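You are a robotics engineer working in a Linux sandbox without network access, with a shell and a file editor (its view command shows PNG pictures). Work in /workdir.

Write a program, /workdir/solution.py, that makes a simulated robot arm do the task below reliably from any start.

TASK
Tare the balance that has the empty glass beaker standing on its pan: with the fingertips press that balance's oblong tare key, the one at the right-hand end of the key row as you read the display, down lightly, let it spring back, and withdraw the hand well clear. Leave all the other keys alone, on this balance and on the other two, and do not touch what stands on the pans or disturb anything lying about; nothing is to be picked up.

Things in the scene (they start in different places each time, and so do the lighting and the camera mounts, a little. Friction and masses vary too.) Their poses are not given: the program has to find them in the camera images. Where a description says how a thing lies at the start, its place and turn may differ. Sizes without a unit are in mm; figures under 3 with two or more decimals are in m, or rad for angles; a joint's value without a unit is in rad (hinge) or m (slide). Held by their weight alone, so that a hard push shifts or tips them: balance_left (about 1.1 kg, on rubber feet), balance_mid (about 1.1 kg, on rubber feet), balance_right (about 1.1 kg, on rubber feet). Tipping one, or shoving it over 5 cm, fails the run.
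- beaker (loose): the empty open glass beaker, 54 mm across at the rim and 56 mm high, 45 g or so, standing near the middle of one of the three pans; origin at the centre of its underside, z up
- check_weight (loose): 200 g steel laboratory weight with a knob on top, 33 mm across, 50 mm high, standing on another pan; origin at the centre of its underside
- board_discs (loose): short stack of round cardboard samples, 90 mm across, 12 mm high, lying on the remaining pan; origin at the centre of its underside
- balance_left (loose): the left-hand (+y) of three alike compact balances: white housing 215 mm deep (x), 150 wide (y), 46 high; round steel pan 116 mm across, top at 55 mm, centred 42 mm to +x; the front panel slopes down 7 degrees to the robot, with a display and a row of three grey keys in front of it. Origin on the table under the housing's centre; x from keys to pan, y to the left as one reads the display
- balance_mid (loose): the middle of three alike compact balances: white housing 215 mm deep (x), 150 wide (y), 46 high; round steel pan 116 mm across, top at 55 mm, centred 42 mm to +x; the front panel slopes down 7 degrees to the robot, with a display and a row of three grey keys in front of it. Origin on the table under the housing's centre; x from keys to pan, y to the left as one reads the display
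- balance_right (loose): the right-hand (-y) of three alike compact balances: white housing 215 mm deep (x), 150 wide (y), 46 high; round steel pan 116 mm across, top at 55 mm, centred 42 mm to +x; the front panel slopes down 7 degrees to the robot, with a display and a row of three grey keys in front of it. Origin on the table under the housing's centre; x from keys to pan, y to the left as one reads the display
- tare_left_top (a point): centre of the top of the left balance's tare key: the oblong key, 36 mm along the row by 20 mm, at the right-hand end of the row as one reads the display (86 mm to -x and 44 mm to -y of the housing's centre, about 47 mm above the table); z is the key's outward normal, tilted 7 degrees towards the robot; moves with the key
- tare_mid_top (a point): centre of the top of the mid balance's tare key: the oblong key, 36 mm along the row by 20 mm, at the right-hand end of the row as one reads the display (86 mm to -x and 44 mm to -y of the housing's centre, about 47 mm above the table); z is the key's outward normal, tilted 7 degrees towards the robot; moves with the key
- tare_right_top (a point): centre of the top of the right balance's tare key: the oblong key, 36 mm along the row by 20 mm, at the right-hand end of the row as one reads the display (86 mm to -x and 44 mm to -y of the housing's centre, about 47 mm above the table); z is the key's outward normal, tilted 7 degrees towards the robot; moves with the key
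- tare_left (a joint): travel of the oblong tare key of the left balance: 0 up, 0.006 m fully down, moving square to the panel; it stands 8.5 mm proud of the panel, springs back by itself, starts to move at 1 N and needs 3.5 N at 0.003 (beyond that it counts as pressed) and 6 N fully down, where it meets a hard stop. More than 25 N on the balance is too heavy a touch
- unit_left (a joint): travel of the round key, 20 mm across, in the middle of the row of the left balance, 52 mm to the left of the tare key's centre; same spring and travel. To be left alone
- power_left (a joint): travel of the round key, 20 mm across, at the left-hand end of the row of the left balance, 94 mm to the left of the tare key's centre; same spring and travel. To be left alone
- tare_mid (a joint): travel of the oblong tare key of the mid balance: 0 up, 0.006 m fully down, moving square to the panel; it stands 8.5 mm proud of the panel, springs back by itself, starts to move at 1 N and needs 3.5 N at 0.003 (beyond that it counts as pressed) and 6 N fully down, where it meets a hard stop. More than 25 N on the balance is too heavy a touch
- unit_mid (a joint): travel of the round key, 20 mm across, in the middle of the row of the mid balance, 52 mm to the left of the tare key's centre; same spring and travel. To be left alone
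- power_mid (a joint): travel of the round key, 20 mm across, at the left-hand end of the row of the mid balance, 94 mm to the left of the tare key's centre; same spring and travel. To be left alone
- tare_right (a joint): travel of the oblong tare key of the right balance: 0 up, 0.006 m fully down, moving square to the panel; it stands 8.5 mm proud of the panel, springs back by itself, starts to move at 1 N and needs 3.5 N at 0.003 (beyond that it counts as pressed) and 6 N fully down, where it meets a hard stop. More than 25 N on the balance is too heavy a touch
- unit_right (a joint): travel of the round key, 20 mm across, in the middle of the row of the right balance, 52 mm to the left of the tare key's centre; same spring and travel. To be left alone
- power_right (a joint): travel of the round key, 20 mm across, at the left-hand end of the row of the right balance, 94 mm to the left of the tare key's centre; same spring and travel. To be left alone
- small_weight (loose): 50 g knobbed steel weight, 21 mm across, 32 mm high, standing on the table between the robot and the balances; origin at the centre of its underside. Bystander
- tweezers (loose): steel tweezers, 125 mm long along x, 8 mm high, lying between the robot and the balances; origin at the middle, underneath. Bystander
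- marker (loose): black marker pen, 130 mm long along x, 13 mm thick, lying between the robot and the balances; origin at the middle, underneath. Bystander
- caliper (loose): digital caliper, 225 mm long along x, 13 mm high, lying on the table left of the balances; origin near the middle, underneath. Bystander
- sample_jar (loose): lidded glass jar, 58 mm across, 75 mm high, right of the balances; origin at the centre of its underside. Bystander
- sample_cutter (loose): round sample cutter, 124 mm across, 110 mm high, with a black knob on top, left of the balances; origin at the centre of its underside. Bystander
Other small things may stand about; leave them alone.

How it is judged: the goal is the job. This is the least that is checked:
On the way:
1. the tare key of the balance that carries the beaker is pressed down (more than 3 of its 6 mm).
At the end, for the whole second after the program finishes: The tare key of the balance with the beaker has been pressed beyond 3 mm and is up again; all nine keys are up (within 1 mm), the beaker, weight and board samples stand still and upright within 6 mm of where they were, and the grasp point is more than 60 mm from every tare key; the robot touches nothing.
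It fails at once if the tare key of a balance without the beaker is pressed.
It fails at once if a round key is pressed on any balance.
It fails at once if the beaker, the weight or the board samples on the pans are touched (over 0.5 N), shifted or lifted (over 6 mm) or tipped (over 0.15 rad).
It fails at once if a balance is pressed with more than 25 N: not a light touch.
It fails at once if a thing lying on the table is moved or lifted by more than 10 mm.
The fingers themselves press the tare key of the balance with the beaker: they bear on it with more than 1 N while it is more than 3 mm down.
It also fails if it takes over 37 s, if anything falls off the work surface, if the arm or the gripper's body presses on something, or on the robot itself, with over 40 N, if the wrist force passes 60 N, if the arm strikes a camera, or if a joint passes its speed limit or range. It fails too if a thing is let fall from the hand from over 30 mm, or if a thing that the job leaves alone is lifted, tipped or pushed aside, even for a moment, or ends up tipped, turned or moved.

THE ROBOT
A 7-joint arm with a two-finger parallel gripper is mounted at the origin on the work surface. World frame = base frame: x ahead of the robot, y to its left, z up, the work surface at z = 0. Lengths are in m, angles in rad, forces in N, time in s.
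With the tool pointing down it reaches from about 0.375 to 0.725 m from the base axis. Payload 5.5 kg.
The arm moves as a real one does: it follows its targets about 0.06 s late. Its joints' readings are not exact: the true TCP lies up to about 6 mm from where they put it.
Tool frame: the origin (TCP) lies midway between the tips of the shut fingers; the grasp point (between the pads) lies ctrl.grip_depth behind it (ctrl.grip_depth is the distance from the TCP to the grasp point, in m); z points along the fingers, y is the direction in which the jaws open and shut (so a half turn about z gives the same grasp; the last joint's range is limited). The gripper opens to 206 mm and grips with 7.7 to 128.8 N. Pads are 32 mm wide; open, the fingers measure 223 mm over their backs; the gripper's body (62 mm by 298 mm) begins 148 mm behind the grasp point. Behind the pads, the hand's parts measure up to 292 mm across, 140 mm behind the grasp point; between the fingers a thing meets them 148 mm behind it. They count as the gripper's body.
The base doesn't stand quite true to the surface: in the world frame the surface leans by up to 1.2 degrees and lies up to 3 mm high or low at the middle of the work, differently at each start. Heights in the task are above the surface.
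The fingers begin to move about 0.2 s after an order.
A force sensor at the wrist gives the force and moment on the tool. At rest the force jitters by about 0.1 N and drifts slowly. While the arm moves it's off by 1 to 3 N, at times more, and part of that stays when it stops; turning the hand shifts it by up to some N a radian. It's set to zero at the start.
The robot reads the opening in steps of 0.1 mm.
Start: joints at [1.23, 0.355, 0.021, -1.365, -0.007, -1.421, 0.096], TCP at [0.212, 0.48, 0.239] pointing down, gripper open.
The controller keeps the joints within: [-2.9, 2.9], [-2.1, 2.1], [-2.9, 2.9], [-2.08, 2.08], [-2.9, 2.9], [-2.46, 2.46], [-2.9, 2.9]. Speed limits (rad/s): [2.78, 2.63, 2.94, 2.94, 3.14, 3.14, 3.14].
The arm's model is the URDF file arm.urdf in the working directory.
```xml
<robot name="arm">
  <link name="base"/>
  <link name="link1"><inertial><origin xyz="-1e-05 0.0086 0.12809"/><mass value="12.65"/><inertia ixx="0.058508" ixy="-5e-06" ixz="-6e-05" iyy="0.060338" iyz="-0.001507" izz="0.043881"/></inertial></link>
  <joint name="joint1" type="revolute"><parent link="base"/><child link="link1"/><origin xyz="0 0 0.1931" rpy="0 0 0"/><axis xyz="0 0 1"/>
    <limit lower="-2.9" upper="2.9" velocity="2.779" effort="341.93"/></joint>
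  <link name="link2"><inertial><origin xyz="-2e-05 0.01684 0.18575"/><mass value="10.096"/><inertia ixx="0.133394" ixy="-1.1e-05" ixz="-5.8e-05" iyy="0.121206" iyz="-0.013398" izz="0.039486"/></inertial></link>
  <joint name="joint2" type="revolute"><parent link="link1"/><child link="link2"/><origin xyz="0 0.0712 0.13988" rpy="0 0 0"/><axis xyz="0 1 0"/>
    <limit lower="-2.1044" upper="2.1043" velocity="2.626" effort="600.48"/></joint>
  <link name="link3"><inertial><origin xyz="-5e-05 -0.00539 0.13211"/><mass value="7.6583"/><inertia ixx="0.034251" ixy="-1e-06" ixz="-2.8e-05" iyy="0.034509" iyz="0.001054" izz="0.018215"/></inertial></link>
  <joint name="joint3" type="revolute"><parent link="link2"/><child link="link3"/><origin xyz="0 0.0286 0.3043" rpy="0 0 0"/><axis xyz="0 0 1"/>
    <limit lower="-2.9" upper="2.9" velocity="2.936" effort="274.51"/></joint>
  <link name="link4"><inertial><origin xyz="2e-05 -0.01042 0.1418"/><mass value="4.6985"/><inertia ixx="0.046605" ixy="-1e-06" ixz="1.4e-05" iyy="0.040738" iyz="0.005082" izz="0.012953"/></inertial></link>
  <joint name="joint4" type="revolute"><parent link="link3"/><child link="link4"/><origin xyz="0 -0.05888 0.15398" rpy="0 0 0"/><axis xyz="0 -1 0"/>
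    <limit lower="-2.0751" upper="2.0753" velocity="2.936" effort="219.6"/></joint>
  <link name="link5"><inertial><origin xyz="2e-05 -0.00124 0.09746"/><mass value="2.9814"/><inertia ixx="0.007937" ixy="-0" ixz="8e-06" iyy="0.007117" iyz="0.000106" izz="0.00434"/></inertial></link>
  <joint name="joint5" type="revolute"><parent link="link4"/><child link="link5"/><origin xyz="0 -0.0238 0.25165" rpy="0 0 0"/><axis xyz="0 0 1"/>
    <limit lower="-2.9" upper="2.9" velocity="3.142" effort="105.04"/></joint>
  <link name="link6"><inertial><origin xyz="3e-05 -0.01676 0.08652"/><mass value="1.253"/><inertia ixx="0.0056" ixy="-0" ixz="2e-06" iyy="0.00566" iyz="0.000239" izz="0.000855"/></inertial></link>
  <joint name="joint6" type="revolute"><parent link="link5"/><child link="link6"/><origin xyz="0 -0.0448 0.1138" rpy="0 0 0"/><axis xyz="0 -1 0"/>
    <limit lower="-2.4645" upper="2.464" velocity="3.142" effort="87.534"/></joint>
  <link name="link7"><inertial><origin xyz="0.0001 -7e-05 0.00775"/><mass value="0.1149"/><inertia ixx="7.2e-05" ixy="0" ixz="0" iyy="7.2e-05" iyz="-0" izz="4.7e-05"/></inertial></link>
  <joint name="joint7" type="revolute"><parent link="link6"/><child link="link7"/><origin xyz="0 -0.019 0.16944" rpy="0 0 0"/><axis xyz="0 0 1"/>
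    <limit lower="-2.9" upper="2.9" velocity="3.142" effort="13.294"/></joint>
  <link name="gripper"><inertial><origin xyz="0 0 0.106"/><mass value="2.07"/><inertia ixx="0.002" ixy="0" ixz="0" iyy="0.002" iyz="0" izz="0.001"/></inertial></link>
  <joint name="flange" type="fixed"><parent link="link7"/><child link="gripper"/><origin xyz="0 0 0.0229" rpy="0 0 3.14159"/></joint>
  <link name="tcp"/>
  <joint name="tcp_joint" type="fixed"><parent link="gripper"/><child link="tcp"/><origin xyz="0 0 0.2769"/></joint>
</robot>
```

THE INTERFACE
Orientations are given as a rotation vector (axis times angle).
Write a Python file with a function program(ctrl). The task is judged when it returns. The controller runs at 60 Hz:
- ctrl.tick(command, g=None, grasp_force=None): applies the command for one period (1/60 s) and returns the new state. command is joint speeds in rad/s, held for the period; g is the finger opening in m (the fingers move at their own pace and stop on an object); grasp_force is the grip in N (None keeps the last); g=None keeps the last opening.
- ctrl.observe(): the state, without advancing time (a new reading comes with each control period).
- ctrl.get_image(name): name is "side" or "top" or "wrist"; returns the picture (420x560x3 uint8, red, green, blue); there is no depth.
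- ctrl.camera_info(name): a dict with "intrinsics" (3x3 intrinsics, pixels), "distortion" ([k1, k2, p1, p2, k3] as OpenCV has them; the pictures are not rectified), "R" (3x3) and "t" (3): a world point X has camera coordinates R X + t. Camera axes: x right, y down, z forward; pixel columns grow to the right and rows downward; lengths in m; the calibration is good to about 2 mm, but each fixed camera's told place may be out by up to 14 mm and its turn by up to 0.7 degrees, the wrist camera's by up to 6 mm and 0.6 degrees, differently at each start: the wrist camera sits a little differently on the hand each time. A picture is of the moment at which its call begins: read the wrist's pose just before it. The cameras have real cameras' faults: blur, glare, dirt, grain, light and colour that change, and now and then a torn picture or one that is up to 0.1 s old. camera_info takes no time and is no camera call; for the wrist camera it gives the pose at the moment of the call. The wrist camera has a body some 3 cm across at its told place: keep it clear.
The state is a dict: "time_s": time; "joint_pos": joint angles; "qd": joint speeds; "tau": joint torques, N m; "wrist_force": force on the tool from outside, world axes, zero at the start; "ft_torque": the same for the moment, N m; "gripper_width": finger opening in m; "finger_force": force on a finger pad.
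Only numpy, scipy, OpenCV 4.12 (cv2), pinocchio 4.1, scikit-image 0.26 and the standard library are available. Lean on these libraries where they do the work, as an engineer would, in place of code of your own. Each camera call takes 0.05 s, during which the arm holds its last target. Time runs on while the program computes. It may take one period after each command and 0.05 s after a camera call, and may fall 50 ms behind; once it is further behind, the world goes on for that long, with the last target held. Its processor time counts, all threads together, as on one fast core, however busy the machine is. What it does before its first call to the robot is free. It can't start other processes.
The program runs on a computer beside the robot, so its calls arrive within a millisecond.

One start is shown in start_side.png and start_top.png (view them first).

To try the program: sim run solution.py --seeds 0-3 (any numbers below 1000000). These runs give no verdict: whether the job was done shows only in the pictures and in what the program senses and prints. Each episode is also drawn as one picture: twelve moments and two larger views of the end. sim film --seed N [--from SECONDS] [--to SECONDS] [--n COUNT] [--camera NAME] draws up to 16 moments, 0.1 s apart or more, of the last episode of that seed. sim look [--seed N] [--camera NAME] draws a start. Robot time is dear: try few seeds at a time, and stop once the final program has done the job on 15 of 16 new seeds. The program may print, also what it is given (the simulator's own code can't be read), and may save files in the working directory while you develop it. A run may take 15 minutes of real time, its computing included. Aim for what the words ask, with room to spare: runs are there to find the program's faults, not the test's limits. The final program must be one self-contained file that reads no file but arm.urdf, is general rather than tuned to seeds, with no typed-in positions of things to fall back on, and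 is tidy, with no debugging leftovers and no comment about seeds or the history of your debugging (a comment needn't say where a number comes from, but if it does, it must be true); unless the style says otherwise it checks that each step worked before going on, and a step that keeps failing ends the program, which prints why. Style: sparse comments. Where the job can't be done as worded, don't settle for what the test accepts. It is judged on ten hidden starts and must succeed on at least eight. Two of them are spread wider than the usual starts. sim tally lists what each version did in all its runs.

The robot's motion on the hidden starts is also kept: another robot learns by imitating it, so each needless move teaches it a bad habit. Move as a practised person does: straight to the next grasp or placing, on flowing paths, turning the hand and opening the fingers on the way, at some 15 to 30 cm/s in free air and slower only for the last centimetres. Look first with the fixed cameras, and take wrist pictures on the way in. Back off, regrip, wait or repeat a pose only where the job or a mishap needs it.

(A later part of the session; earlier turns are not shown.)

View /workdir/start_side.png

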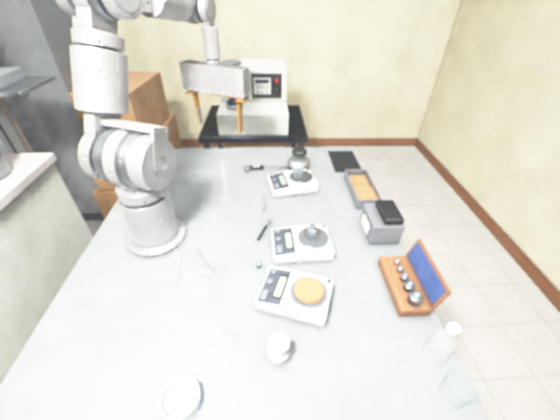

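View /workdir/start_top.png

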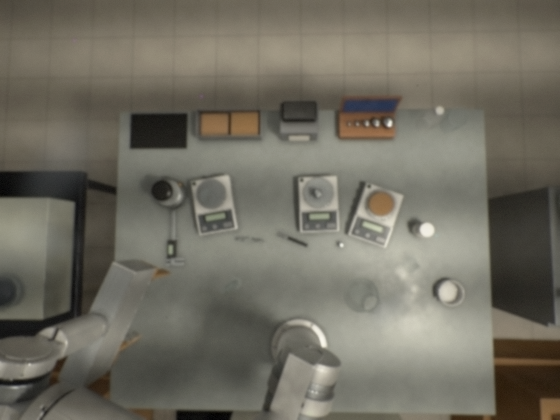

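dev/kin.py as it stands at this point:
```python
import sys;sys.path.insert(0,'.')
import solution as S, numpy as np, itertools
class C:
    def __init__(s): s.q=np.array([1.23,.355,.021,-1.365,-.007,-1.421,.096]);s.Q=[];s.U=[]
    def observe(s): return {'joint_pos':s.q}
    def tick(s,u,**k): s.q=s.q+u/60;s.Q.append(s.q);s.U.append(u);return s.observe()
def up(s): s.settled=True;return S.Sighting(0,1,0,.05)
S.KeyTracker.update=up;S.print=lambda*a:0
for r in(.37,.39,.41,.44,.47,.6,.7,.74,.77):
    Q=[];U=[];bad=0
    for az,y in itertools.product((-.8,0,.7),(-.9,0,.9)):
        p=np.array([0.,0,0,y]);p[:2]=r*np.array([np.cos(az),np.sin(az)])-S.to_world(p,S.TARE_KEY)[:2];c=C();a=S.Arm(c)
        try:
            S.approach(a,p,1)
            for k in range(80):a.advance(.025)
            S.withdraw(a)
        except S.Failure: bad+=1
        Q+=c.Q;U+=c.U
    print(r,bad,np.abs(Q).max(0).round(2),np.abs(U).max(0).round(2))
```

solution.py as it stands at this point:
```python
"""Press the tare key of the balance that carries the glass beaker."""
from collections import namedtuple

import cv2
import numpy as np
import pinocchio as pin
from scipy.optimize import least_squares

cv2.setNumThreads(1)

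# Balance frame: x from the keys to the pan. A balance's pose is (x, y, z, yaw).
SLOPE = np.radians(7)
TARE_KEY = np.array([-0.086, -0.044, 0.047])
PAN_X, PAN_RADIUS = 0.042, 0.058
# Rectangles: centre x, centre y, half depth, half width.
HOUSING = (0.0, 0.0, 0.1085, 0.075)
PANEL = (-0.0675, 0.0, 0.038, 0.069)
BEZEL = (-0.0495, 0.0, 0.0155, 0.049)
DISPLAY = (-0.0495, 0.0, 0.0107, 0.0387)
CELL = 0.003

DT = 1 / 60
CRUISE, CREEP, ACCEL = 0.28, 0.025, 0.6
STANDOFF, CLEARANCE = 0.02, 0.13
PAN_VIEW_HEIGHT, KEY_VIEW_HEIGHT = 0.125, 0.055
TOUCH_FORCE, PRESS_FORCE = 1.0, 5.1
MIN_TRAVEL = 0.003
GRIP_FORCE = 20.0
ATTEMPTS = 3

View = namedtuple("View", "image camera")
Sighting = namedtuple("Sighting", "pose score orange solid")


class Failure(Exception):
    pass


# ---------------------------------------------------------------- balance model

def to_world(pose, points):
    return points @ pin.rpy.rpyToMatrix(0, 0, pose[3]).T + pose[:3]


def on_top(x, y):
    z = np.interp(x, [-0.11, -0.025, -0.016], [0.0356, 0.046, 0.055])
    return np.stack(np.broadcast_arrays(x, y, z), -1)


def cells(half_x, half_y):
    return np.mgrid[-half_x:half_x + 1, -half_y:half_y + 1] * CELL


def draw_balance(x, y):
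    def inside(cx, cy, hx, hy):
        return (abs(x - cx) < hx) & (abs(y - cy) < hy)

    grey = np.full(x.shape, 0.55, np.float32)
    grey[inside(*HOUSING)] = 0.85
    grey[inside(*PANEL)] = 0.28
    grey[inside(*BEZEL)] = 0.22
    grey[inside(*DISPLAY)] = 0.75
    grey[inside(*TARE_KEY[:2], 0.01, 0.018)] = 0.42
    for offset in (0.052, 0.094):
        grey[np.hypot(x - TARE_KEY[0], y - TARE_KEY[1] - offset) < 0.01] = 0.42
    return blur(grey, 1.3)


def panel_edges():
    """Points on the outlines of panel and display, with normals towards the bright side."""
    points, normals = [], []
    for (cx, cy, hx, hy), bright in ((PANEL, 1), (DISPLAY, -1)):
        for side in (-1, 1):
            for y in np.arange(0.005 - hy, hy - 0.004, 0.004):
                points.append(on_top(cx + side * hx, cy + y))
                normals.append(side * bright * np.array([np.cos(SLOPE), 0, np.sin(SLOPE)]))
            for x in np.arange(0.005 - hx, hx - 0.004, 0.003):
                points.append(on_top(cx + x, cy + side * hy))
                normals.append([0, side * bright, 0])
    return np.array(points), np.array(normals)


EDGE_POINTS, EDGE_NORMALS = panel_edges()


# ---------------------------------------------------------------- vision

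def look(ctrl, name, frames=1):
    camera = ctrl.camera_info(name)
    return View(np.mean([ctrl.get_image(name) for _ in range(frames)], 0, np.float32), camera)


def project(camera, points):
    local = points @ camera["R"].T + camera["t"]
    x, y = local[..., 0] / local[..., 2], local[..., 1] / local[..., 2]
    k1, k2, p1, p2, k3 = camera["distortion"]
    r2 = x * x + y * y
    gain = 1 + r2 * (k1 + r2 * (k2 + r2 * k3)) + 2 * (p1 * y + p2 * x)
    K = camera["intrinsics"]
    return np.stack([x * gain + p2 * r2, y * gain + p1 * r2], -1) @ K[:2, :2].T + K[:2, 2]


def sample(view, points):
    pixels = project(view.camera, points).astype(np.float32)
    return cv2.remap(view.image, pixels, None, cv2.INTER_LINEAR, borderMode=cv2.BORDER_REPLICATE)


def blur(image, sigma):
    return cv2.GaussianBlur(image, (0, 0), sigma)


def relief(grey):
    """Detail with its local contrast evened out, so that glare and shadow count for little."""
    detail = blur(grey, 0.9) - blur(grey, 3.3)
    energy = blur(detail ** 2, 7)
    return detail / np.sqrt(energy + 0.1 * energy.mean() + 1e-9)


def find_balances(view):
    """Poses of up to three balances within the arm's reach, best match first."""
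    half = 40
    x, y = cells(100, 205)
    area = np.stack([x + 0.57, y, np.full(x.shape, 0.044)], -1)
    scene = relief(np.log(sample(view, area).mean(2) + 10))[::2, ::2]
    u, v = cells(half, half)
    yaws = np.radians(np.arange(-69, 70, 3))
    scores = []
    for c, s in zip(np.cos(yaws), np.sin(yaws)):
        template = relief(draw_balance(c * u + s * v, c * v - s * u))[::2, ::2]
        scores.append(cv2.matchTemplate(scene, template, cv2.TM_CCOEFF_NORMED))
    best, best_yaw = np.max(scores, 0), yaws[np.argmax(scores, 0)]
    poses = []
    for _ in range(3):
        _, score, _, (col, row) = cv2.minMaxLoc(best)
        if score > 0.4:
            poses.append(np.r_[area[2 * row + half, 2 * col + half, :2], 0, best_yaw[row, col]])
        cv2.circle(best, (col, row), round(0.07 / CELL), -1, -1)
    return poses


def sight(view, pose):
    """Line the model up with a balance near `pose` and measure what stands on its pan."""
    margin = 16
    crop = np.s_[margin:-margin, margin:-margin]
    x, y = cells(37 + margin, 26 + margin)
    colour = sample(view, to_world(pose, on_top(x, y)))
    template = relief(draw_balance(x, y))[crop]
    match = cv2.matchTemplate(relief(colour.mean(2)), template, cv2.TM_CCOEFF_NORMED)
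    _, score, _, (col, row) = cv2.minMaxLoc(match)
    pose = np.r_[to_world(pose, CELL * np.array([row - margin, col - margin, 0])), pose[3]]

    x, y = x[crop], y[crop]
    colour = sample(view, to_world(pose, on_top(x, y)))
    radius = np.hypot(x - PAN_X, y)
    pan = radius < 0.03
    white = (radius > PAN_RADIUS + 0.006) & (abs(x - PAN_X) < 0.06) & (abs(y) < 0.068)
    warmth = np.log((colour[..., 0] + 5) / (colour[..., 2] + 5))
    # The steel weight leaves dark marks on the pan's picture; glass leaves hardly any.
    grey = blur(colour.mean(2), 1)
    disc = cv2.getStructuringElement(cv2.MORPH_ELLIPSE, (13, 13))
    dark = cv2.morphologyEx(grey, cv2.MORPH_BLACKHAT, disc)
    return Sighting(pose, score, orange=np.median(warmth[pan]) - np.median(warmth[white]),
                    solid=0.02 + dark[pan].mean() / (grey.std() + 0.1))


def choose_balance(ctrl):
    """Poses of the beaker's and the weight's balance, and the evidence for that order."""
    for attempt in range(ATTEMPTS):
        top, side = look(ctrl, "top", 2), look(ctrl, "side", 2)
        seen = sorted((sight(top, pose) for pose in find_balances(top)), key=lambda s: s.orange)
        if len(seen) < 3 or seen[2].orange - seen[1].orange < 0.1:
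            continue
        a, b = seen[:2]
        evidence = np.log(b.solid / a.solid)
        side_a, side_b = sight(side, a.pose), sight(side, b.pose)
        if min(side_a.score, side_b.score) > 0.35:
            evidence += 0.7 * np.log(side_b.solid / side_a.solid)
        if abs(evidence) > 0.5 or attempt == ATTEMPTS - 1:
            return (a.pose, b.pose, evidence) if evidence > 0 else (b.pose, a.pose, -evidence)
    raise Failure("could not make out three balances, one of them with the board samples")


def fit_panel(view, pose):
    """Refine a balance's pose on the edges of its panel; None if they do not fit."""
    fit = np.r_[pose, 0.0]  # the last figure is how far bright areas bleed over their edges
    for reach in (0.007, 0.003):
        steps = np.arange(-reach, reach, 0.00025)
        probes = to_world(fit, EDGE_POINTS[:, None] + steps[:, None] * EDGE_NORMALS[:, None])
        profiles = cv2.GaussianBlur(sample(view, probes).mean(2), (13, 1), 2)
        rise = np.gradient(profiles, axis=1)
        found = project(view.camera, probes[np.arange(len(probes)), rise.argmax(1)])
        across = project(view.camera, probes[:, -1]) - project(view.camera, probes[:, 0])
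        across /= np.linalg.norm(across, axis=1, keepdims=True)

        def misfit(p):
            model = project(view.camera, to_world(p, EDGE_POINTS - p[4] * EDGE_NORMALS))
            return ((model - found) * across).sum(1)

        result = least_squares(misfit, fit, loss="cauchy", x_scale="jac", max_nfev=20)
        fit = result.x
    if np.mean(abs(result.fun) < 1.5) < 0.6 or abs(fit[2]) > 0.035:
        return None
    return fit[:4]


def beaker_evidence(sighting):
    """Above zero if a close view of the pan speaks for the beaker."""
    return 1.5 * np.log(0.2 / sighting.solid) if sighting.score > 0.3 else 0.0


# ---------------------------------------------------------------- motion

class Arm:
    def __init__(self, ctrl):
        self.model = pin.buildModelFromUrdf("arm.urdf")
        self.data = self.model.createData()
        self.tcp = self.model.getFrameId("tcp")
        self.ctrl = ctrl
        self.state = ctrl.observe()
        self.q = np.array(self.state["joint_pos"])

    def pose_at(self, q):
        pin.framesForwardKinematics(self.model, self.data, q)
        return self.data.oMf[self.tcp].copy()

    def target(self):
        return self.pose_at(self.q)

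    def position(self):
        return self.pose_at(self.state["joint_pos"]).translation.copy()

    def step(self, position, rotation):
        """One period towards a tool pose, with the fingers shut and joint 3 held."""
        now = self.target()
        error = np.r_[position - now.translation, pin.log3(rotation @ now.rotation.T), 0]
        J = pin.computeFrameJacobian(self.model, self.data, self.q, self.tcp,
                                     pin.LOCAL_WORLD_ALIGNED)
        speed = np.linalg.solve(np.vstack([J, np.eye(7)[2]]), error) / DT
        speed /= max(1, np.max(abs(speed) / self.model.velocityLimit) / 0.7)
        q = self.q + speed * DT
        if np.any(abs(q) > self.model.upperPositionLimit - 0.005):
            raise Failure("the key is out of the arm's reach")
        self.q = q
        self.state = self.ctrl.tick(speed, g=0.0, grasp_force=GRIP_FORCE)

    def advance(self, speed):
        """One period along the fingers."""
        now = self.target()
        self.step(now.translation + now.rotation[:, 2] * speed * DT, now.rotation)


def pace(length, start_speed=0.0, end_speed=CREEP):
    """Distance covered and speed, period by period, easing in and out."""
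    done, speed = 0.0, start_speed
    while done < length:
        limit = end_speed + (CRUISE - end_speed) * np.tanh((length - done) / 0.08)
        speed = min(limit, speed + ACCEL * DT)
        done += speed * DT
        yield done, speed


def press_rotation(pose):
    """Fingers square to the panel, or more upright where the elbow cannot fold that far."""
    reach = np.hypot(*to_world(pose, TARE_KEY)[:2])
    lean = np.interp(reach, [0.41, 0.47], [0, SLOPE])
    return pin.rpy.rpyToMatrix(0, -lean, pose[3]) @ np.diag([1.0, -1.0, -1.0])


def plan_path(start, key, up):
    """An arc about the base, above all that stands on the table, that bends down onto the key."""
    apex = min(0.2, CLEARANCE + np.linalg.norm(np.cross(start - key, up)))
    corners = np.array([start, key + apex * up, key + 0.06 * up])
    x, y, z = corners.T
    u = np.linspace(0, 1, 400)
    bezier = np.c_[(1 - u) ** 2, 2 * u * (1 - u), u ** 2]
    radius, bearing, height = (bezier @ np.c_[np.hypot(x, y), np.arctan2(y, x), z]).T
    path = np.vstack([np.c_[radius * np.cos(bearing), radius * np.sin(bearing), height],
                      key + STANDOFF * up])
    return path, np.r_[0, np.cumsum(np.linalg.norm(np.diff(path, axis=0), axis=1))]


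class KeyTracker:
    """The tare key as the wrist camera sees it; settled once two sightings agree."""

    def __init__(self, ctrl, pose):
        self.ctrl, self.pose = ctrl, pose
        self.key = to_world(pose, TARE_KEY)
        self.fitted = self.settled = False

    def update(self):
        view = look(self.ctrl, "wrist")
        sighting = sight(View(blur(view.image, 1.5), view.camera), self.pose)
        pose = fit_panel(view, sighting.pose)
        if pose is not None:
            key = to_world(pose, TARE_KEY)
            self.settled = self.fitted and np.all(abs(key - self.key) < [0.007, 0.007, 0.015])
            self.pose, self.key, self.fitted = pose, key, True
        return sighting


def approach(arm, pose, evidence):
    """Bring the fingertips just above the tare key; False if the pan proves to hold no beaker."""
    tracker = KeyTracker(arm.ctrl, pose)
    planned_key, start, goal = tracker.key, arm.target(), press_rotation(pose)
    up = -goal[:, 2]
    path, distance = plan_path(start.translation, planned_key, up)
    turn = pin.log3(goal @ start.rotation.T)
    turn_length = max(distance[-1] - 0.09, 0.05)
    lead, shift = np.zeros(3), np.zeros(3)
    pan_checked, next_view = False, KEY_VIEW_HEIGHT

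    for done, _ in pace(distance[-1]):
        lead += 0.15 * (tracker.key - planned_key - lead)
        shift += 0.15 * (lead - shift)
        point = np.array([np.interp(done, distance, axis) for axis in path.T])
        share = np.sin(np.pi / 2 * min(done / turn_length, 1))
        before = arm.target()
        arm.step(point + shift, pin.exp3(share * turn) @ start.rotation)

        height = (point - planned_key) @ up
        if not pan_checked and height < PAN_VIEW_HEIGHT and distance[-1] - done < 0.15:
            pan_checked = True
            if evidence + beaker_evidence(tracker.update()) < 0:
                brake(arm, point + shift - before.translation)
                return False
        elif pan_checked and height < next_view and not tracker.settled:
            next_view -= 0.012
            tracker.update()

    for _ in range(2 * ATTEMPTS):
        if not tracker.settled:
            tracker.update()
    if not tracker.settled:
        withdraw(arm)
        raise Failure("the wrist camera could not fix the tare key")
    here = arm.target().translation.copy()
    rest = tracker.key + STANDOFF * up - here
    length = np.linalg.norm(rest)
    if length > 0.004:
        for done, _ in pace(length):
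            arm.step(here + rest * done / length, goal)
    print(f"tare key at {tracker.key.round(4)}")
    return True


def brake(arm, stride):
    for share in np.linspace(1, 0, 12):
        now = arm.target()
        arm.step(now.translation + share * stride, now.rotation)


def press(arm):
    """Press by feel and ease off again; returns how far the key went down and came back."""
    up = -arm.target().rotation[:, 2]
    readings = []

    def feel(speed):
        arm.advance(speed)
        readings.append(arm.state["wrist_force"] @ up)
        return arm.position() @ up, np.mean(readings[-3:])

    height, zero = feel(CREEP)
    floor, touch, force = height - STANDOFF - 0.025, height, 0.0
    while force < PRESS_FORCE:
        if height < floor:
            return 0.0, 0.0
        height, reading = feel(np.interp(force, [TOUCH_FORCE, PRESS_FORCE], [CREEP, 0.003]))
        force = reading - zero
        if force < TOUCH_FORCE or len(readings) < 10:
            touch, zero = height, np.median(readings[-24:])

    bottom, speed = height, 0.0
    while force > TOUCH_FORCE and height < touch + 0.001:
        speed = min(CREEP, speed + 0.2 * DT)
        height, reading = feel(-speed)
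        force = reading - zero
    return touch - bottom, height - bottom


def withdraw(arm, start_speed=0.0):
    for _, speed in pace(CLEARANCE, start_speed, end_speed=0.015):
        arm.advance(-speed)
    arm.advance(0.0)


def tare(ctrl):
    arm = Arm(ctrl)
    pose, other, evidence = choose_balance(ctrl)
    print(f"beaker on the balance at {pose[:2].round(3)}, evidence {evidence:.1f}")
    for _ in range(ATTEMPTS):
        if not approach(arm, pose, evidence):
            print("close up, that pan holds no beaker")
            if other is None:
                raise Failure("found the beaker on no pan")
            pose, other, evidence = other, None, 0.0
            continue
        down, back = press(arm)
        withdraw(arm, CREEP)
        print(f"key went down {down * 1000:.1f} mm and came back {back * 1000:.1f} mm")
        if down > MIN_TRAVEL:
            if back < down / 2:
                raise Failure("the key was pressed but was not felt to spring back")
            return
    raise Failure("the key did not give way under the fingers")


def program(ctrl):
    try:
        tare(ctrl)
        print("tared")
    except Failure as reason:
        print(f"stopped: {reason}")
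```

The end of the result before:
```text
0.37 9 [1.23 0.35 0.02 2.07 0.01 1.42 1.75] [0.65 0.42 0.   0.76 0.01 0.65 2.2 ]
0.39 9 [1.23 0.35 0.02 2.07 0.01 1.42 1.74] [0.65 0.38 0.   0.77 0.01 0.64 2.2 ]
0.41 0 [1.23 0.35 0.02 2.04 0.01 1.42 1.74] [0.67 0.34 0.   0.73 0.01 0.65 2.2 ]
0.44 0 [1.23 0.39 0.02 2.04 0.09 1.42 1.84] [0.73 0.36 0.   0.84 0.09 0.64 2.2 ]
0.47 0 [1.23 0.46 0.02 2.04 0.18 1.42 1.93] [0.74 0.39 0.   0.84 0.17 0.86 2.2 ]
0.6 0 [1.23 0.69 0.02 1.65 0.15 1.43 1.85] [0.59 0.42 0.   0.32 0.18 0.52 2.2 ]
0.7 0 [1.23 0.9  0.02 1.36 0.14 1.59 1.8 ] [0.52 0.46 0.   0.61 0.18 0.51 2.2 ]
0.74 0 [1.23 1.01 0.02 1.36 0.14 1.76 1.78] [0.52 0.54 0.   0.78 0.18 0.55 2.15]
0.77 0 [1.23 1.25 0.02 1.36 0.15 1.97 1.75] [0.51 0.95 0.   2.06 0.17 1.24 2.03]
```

```bash
cd /workdir; sed -i 's/np.interp(reach, \[0.41, 0.47\], \[0, SLOPE\])/np.interp(reach, [0.37, 0.47], [-0.08, SLOPE])/; s/or more upright where the elbow cannot fold that far/or the wrist further out where the elbow cannot fold so far/' solution.py; python3 dev/kin.py | head -4; sim run solution.py --seeds 1000-1007 | tee dev/f1.txt
```

```text
0.37 4 [1.23 0.35 0.02 2.07 0.1  1.44 1.59] [0.63 0.36 0.   0.66 0.13 0.67 2.2 ]
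0.39 2 [1.23 0.35 0.02 2.07 0.06 1.42 1.67] [0.66 0.37 0.   0.66 0.07 0.67 2.2 ]
0.41 0 [1.23 0.35 0.02 2.04 0.01 1.42 1.74] [0.67 0.34 0.   0.74 0.01 0.65 2.2 ]
0.44 0 [1.23 0.39 0.02 2.04 0.1  1.42 1.84] [0.73 0.36 0.   0.84 0.09 0.64 2.2 ]
seed 1000: ran (7.83 s)
  peaks (forces smoothed over 0.04 s; joint_speed as a share of its limit): {'wrist_N': 6.87, 'joint_speed': 0.21}
  printed:
    beaker on the balance at [0.582 0.027], evidence 2.5
    tare key at [ 0.5048 -0.0405  0.0496]
    key went down 4.9 mm and came back 5.1 mm
    tared
seed 1001: ran (6.95 s)
  peaks (forces smoothed over 0.04 s; joint_speed as a share of its limit): {'wrist_N': 6.12, 'joint_speed': 0.26}
  printed:
    beaker on the balance at [0.57  0.228], evidence 3.2
    tare key at [0.4791 0.2016 0.0489]
    key went down 4.5 mm and came back 5.6 mm
    tared
seed 1002: ran (7.28 s)
  peaks (forces smoothed over 0.04 s; joint_speed as a share of its limit): {'wrist_N': 6.93, 'joint_speed': 0.19}
  printed:
    beaker on the balance at [0.581 0.288], evidence 3.2
    tare key at [0.513  0.2285 0.0528]
    key went down 5.0 mm and came back 6.1 mm
    tared
seed 1003: ran (7.0 s)
  peaks (forces smoothed over 0.04 s; joint_speed as a share of its limit): {'wrist_N': 7.43, 'joint_speed': 0.21}
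  printed:
    beaker on the balance at [0.522 0.222], evidence 1.4
    tare key at [0.4399 0.1628 0.0504]
    key went down 4.7 mm and came back 6.2 mm
    tared
seed 1004: ran (7.5 s)
  peaks (forces smoothed over 0.04 s; joint_speed as a share of its limit): {'wrist_N': 6.88, 'joint_speed': 0.18}
  printed:
    beaker on the balance at [0.627 0.236], evidence 2.5
    tare key at [0.5584 0.1934 0.0559]
    key went down 5.2 mm and came back 5.2 mm
    tared
seed 1005: ran (6.92 s)
  peaks (forces smoothed over 0.04 s; joint_speed as a share of its limit): {'wrist_N': 7.1, 'joint_speed': 0.28}
  printed:
    beaker on the balance at [0.465 0.273], evidence 1.5
    tare key at [0.4048 0.2376 0.0554]
    key went down 4.7 mm and came back 5.9 mm
    tared
seed 1006: ran (6.45 s)
  peaks (forces smoothed over 0.04 s; joint_speed as a share of its limit): {'wrist_N': 6.75, 'joint_speed': 0.45}
  printed:
    beaker on the balance at [0.534 0.399], evidence 2.2
    tare key at [0.453  0.3625 0.0519]
    key went down 4.6 mm and came back 6.1 mm
    tared
seed 1007: ran (9.55 s)
  peaks (forces smoothed over 0.04 s; joint_speed as a share of its limit): {'wrist_N': 7.13, 'joint_speed': 0.19}
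  printed:
    beaker on the balance at [ 0.567 -0.381], evidence 2.9
    tare key at [ 0.5002 -0.4202  0.0509]
    key went down 4.9 mm and came back 5.2 mm
    tared
seed 1000 drawn, picture: /workdir/pics/film_26_1000.png
seed 1001 drawn, picture: /workdir/pics/film_26_1001.png
seed 1002 drawn, picture: /workdir/pics/film_26_1002.png
seed 1003 drawn, picture: /workdir/pics/film_26_1003.png
seed 1004 drawn, picture: /workdir/pics/film_26_1004.png
seed 1005 drawn, picture: /workdir/pics/film_26_1005.png
seed 1006 drawn, picture: /workdir/pics/film_26_1006.png
seed 1007 drawn, picture: /workdir/pics/film_26_1007.png
8 run
```

```bash
cd /workdir; cat > dev/ends.py <<'E'
import sys,cv2,numpy as np
I=[cv2.resize(cv2.imread(l.split()[-1])[675:],None,fx=.8,fy=.8,interpolation=cv2.INTER_AREA) for l in open(sys.argv[1]) if 'drawn' in l]
cv2.imwrite('dev/a.png',np.vstack([np.hstack(I[i:i+2]) for i in range(0,8,2)]))
E
python3 dev/ends.py dev/f1.txt; sim film --seed 1006 --from 1.2 --to 4.8 --n 12 --camera wrist | awk '{print $NF}' | tail -1 | xargs -I{} cp {} dev/b.png
```

View /workdir/dev/a.png

View /workdir/dev/b.png

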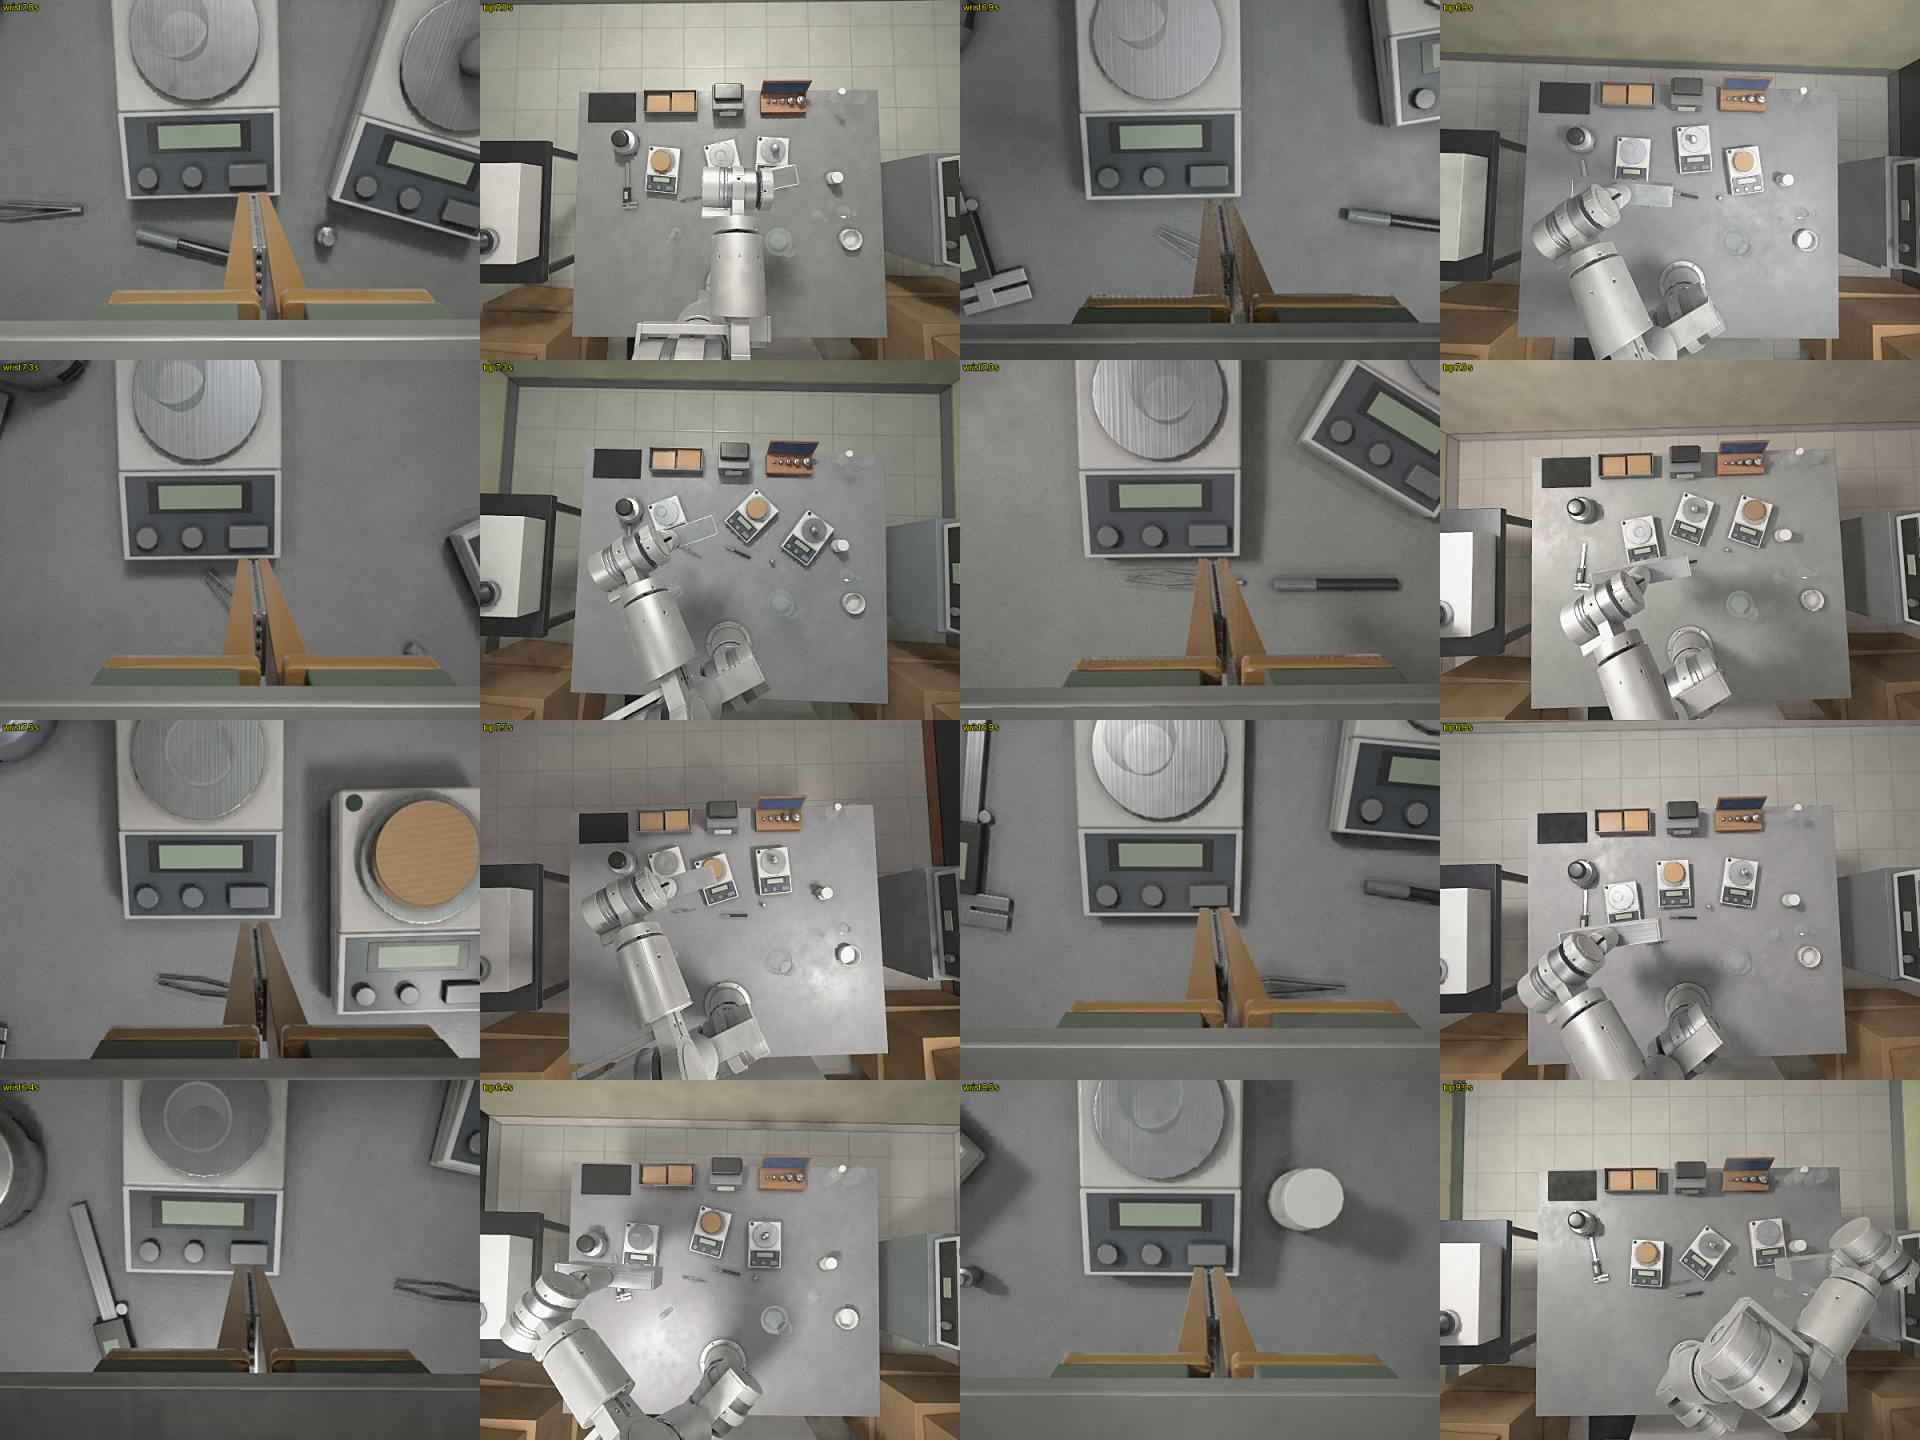

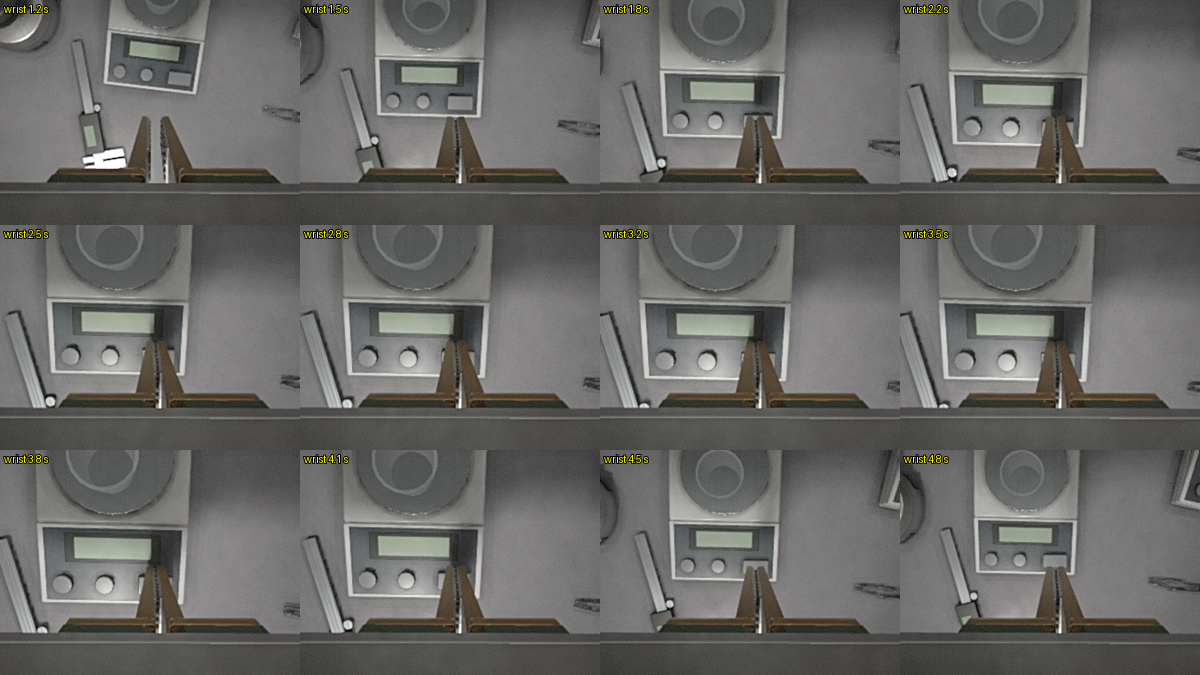

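```bash
cd /workdir; sim run solution.py --seeds 1008-1015 > dev/f2.txt; grep -v -e drawn -e printed dev/f2.txt; python3 dev/ends.py dev/f2.txt; sim tally
```

View /workdir/dev/a.png

```text
seed 1008: ran (7.2 s)
  peaks (forces smoothed over 0.04 s; joint_speed as a share of its limit): {'wrist_N': 6.92, 'joint_speed': 0.19}
    beaker on the balance at [0.576 0.369], evidence 2.1
    tare key at [0.5104 0.2898 0.0604]
    key went down 4.8 mm and came back 5.8 mm
    tared
seed 1009: ran (8.47 s)
  peaks (forces smoothed over 0.04 s; joint_speed as a share of its limit): {'wrist_N': 6.91, 'joint_speed': 0.23}
    beaker on the balance at [ 0.51  -0.219], evidence 2.8
    tare key at [ 0.4175 -0.2225  0.044 ]
    key went down 4.9 mm and came back 6.1 mm
    tared
seed 1010: ran (8.95 s)
  peaks (forces smoothed over 0.04 s; joint_speed as a share of its limit): {'wrist_N': 7.24, 'joint_speed': 0.19}
    beaker on the balance at [ 0.621 -0.254], evidence 2.7
    tare key at [ 0.5608 -0.3181  0.0457]
    key went down 5.2 mm and came back 5.8 mm
    tared
seed 1011: ran (7.58 s)
  peaks (forces smoothed over 0.04 s; joint_speed as a share of its limit): {'wrist_N': 7.03, 'joint_speed': 0.21}
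    beaker on the balance at [0.552 0.042], evidence 2.7
    tare key at [0.4514 0.0039 0.0487]
    key went down 5.2 mm and came back 5.4 mm
    tared
seed 1012: ran (8.62 s)
  peaks (forces smoothed over 0.04 s; joint_speed as a share of its limit): {'wrist_N': 7.0, 'joint_speed': 0.19}
    beaker on the balance at [ 0.651 -0.165], evidence 1.1
    tare key at [ 0.5544 -0.2077  0.0553]
    key went down 5.3 mm and came back 5.6 mm
    tared
seed 1013: ran (7.13 s)
  peaks (forces smoothed over 0.04 s; joint_speed as a share of its limit): {'wrist_N': 5.59, 'joint_speed': 0.3}
    beaker on the balance at [0.597 0.184], evidence 3.0
    tare key at [0.5099 0.1636 0.0508]
    key went down 4.3 mm and came back 5.0 mm
    tared
seed 1014: ran (7.23 s)
  peaks (forces smoothed over 0.04 s; joint_speed as a share of its limit): {'wrist_N': 6.76, 'joint_speed': 0.2}
    beaker on the balance at [0.555 0.22 ], evidence 2.2
    tare key at [0.4943 0.143  0.0484]
    key went down 4.4 mm and came back 5.8 mm
    tared
seed 1015: ran (7.42 s)
  peaks (forces smoothed over 0.04 s; joint_speed as a share of its limit): {'wrist_N': 7.01, 'joint_speed': 0.21}
    beaker on the balance at [0.525 0.093], evidence 1.2
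    tare key at [0.4538 0.0337 0.0518]
    key went down 5.2 mm and came back 5.8 mm
    tared
8 run
version 1, dev/p0.py: 1 runs, on seeds 0; peak wrist force 0 N, highest fall 0 mm, largest shift of a thing to be left alone 0 mm
version 2, dev/p0.py: 11 runs, on seeds 1-11; peak wrist force 0 N, highest fall 0 mm, largest shift of a thing to be left alone 0 mm
version 3, dev/r.py: 1 runs, on seeds 0; peak wrist force 6 N, highest fall 0 mm, largest shift of a thing to be left alone 0 mm
version 4, dev/r.py: 3 runs, on seeds 0,3,51; peak wrist force 7 N, highest fall 0 mm, largest shift of a thing to be left alone 0 mm
version 5, dev/r.py: 2 runs, on seeds 5,46; peak wrist force 7 N, highest fall 0 mm, largest shift of a thing to be left alone 0 mm
version 6, solution.py as it stands: 16 runs, on seeds 1000-1015; peak wrist force 7 N, highest fall 0 mm, largest shift of a thing to be left alone 0 mm
```

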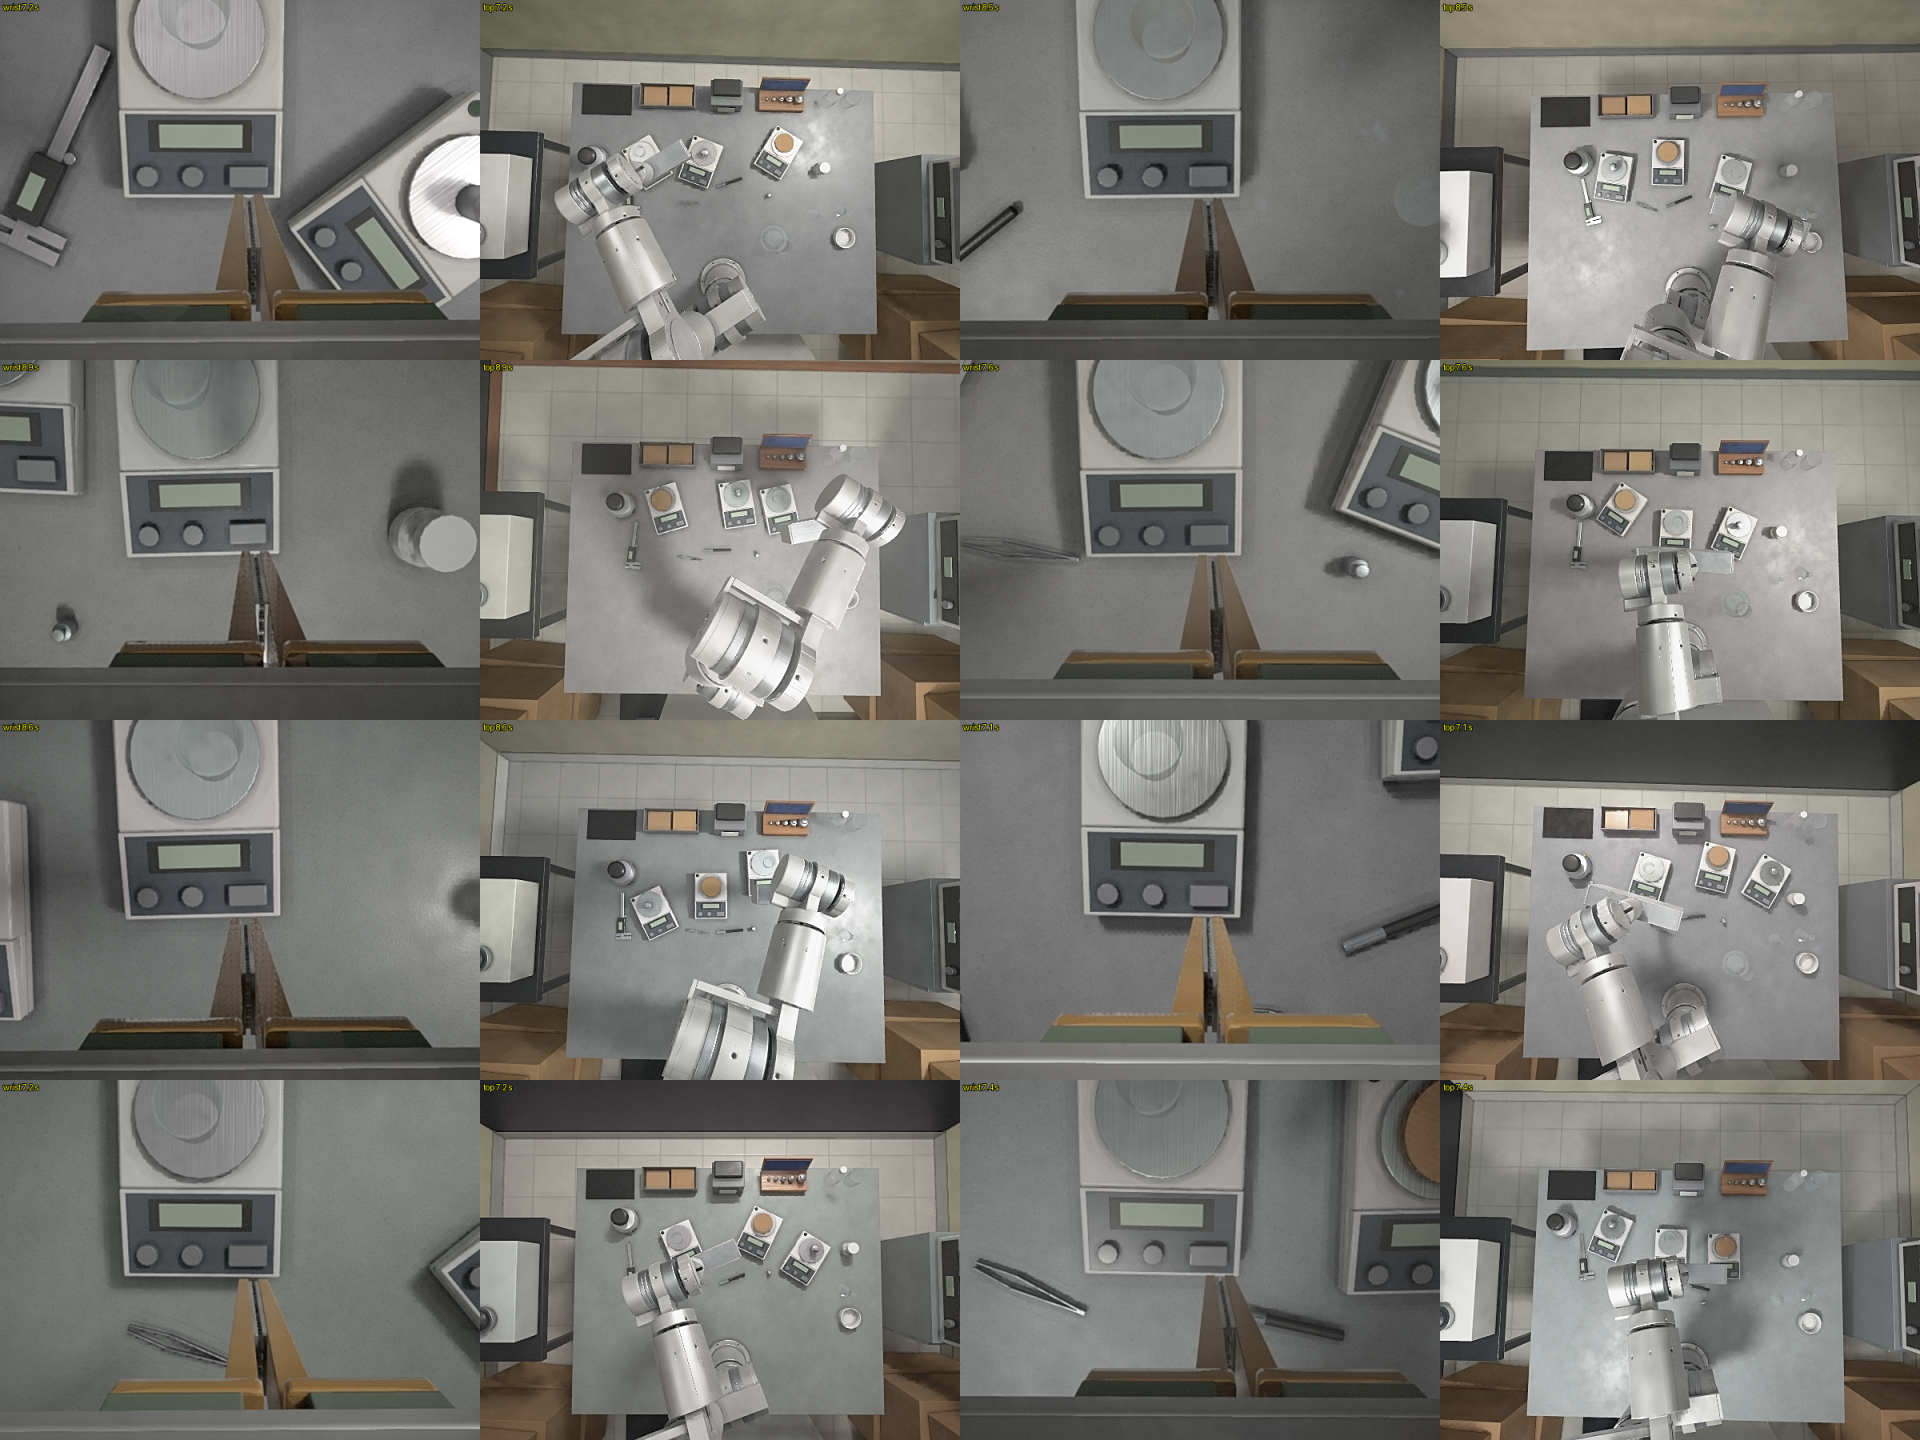

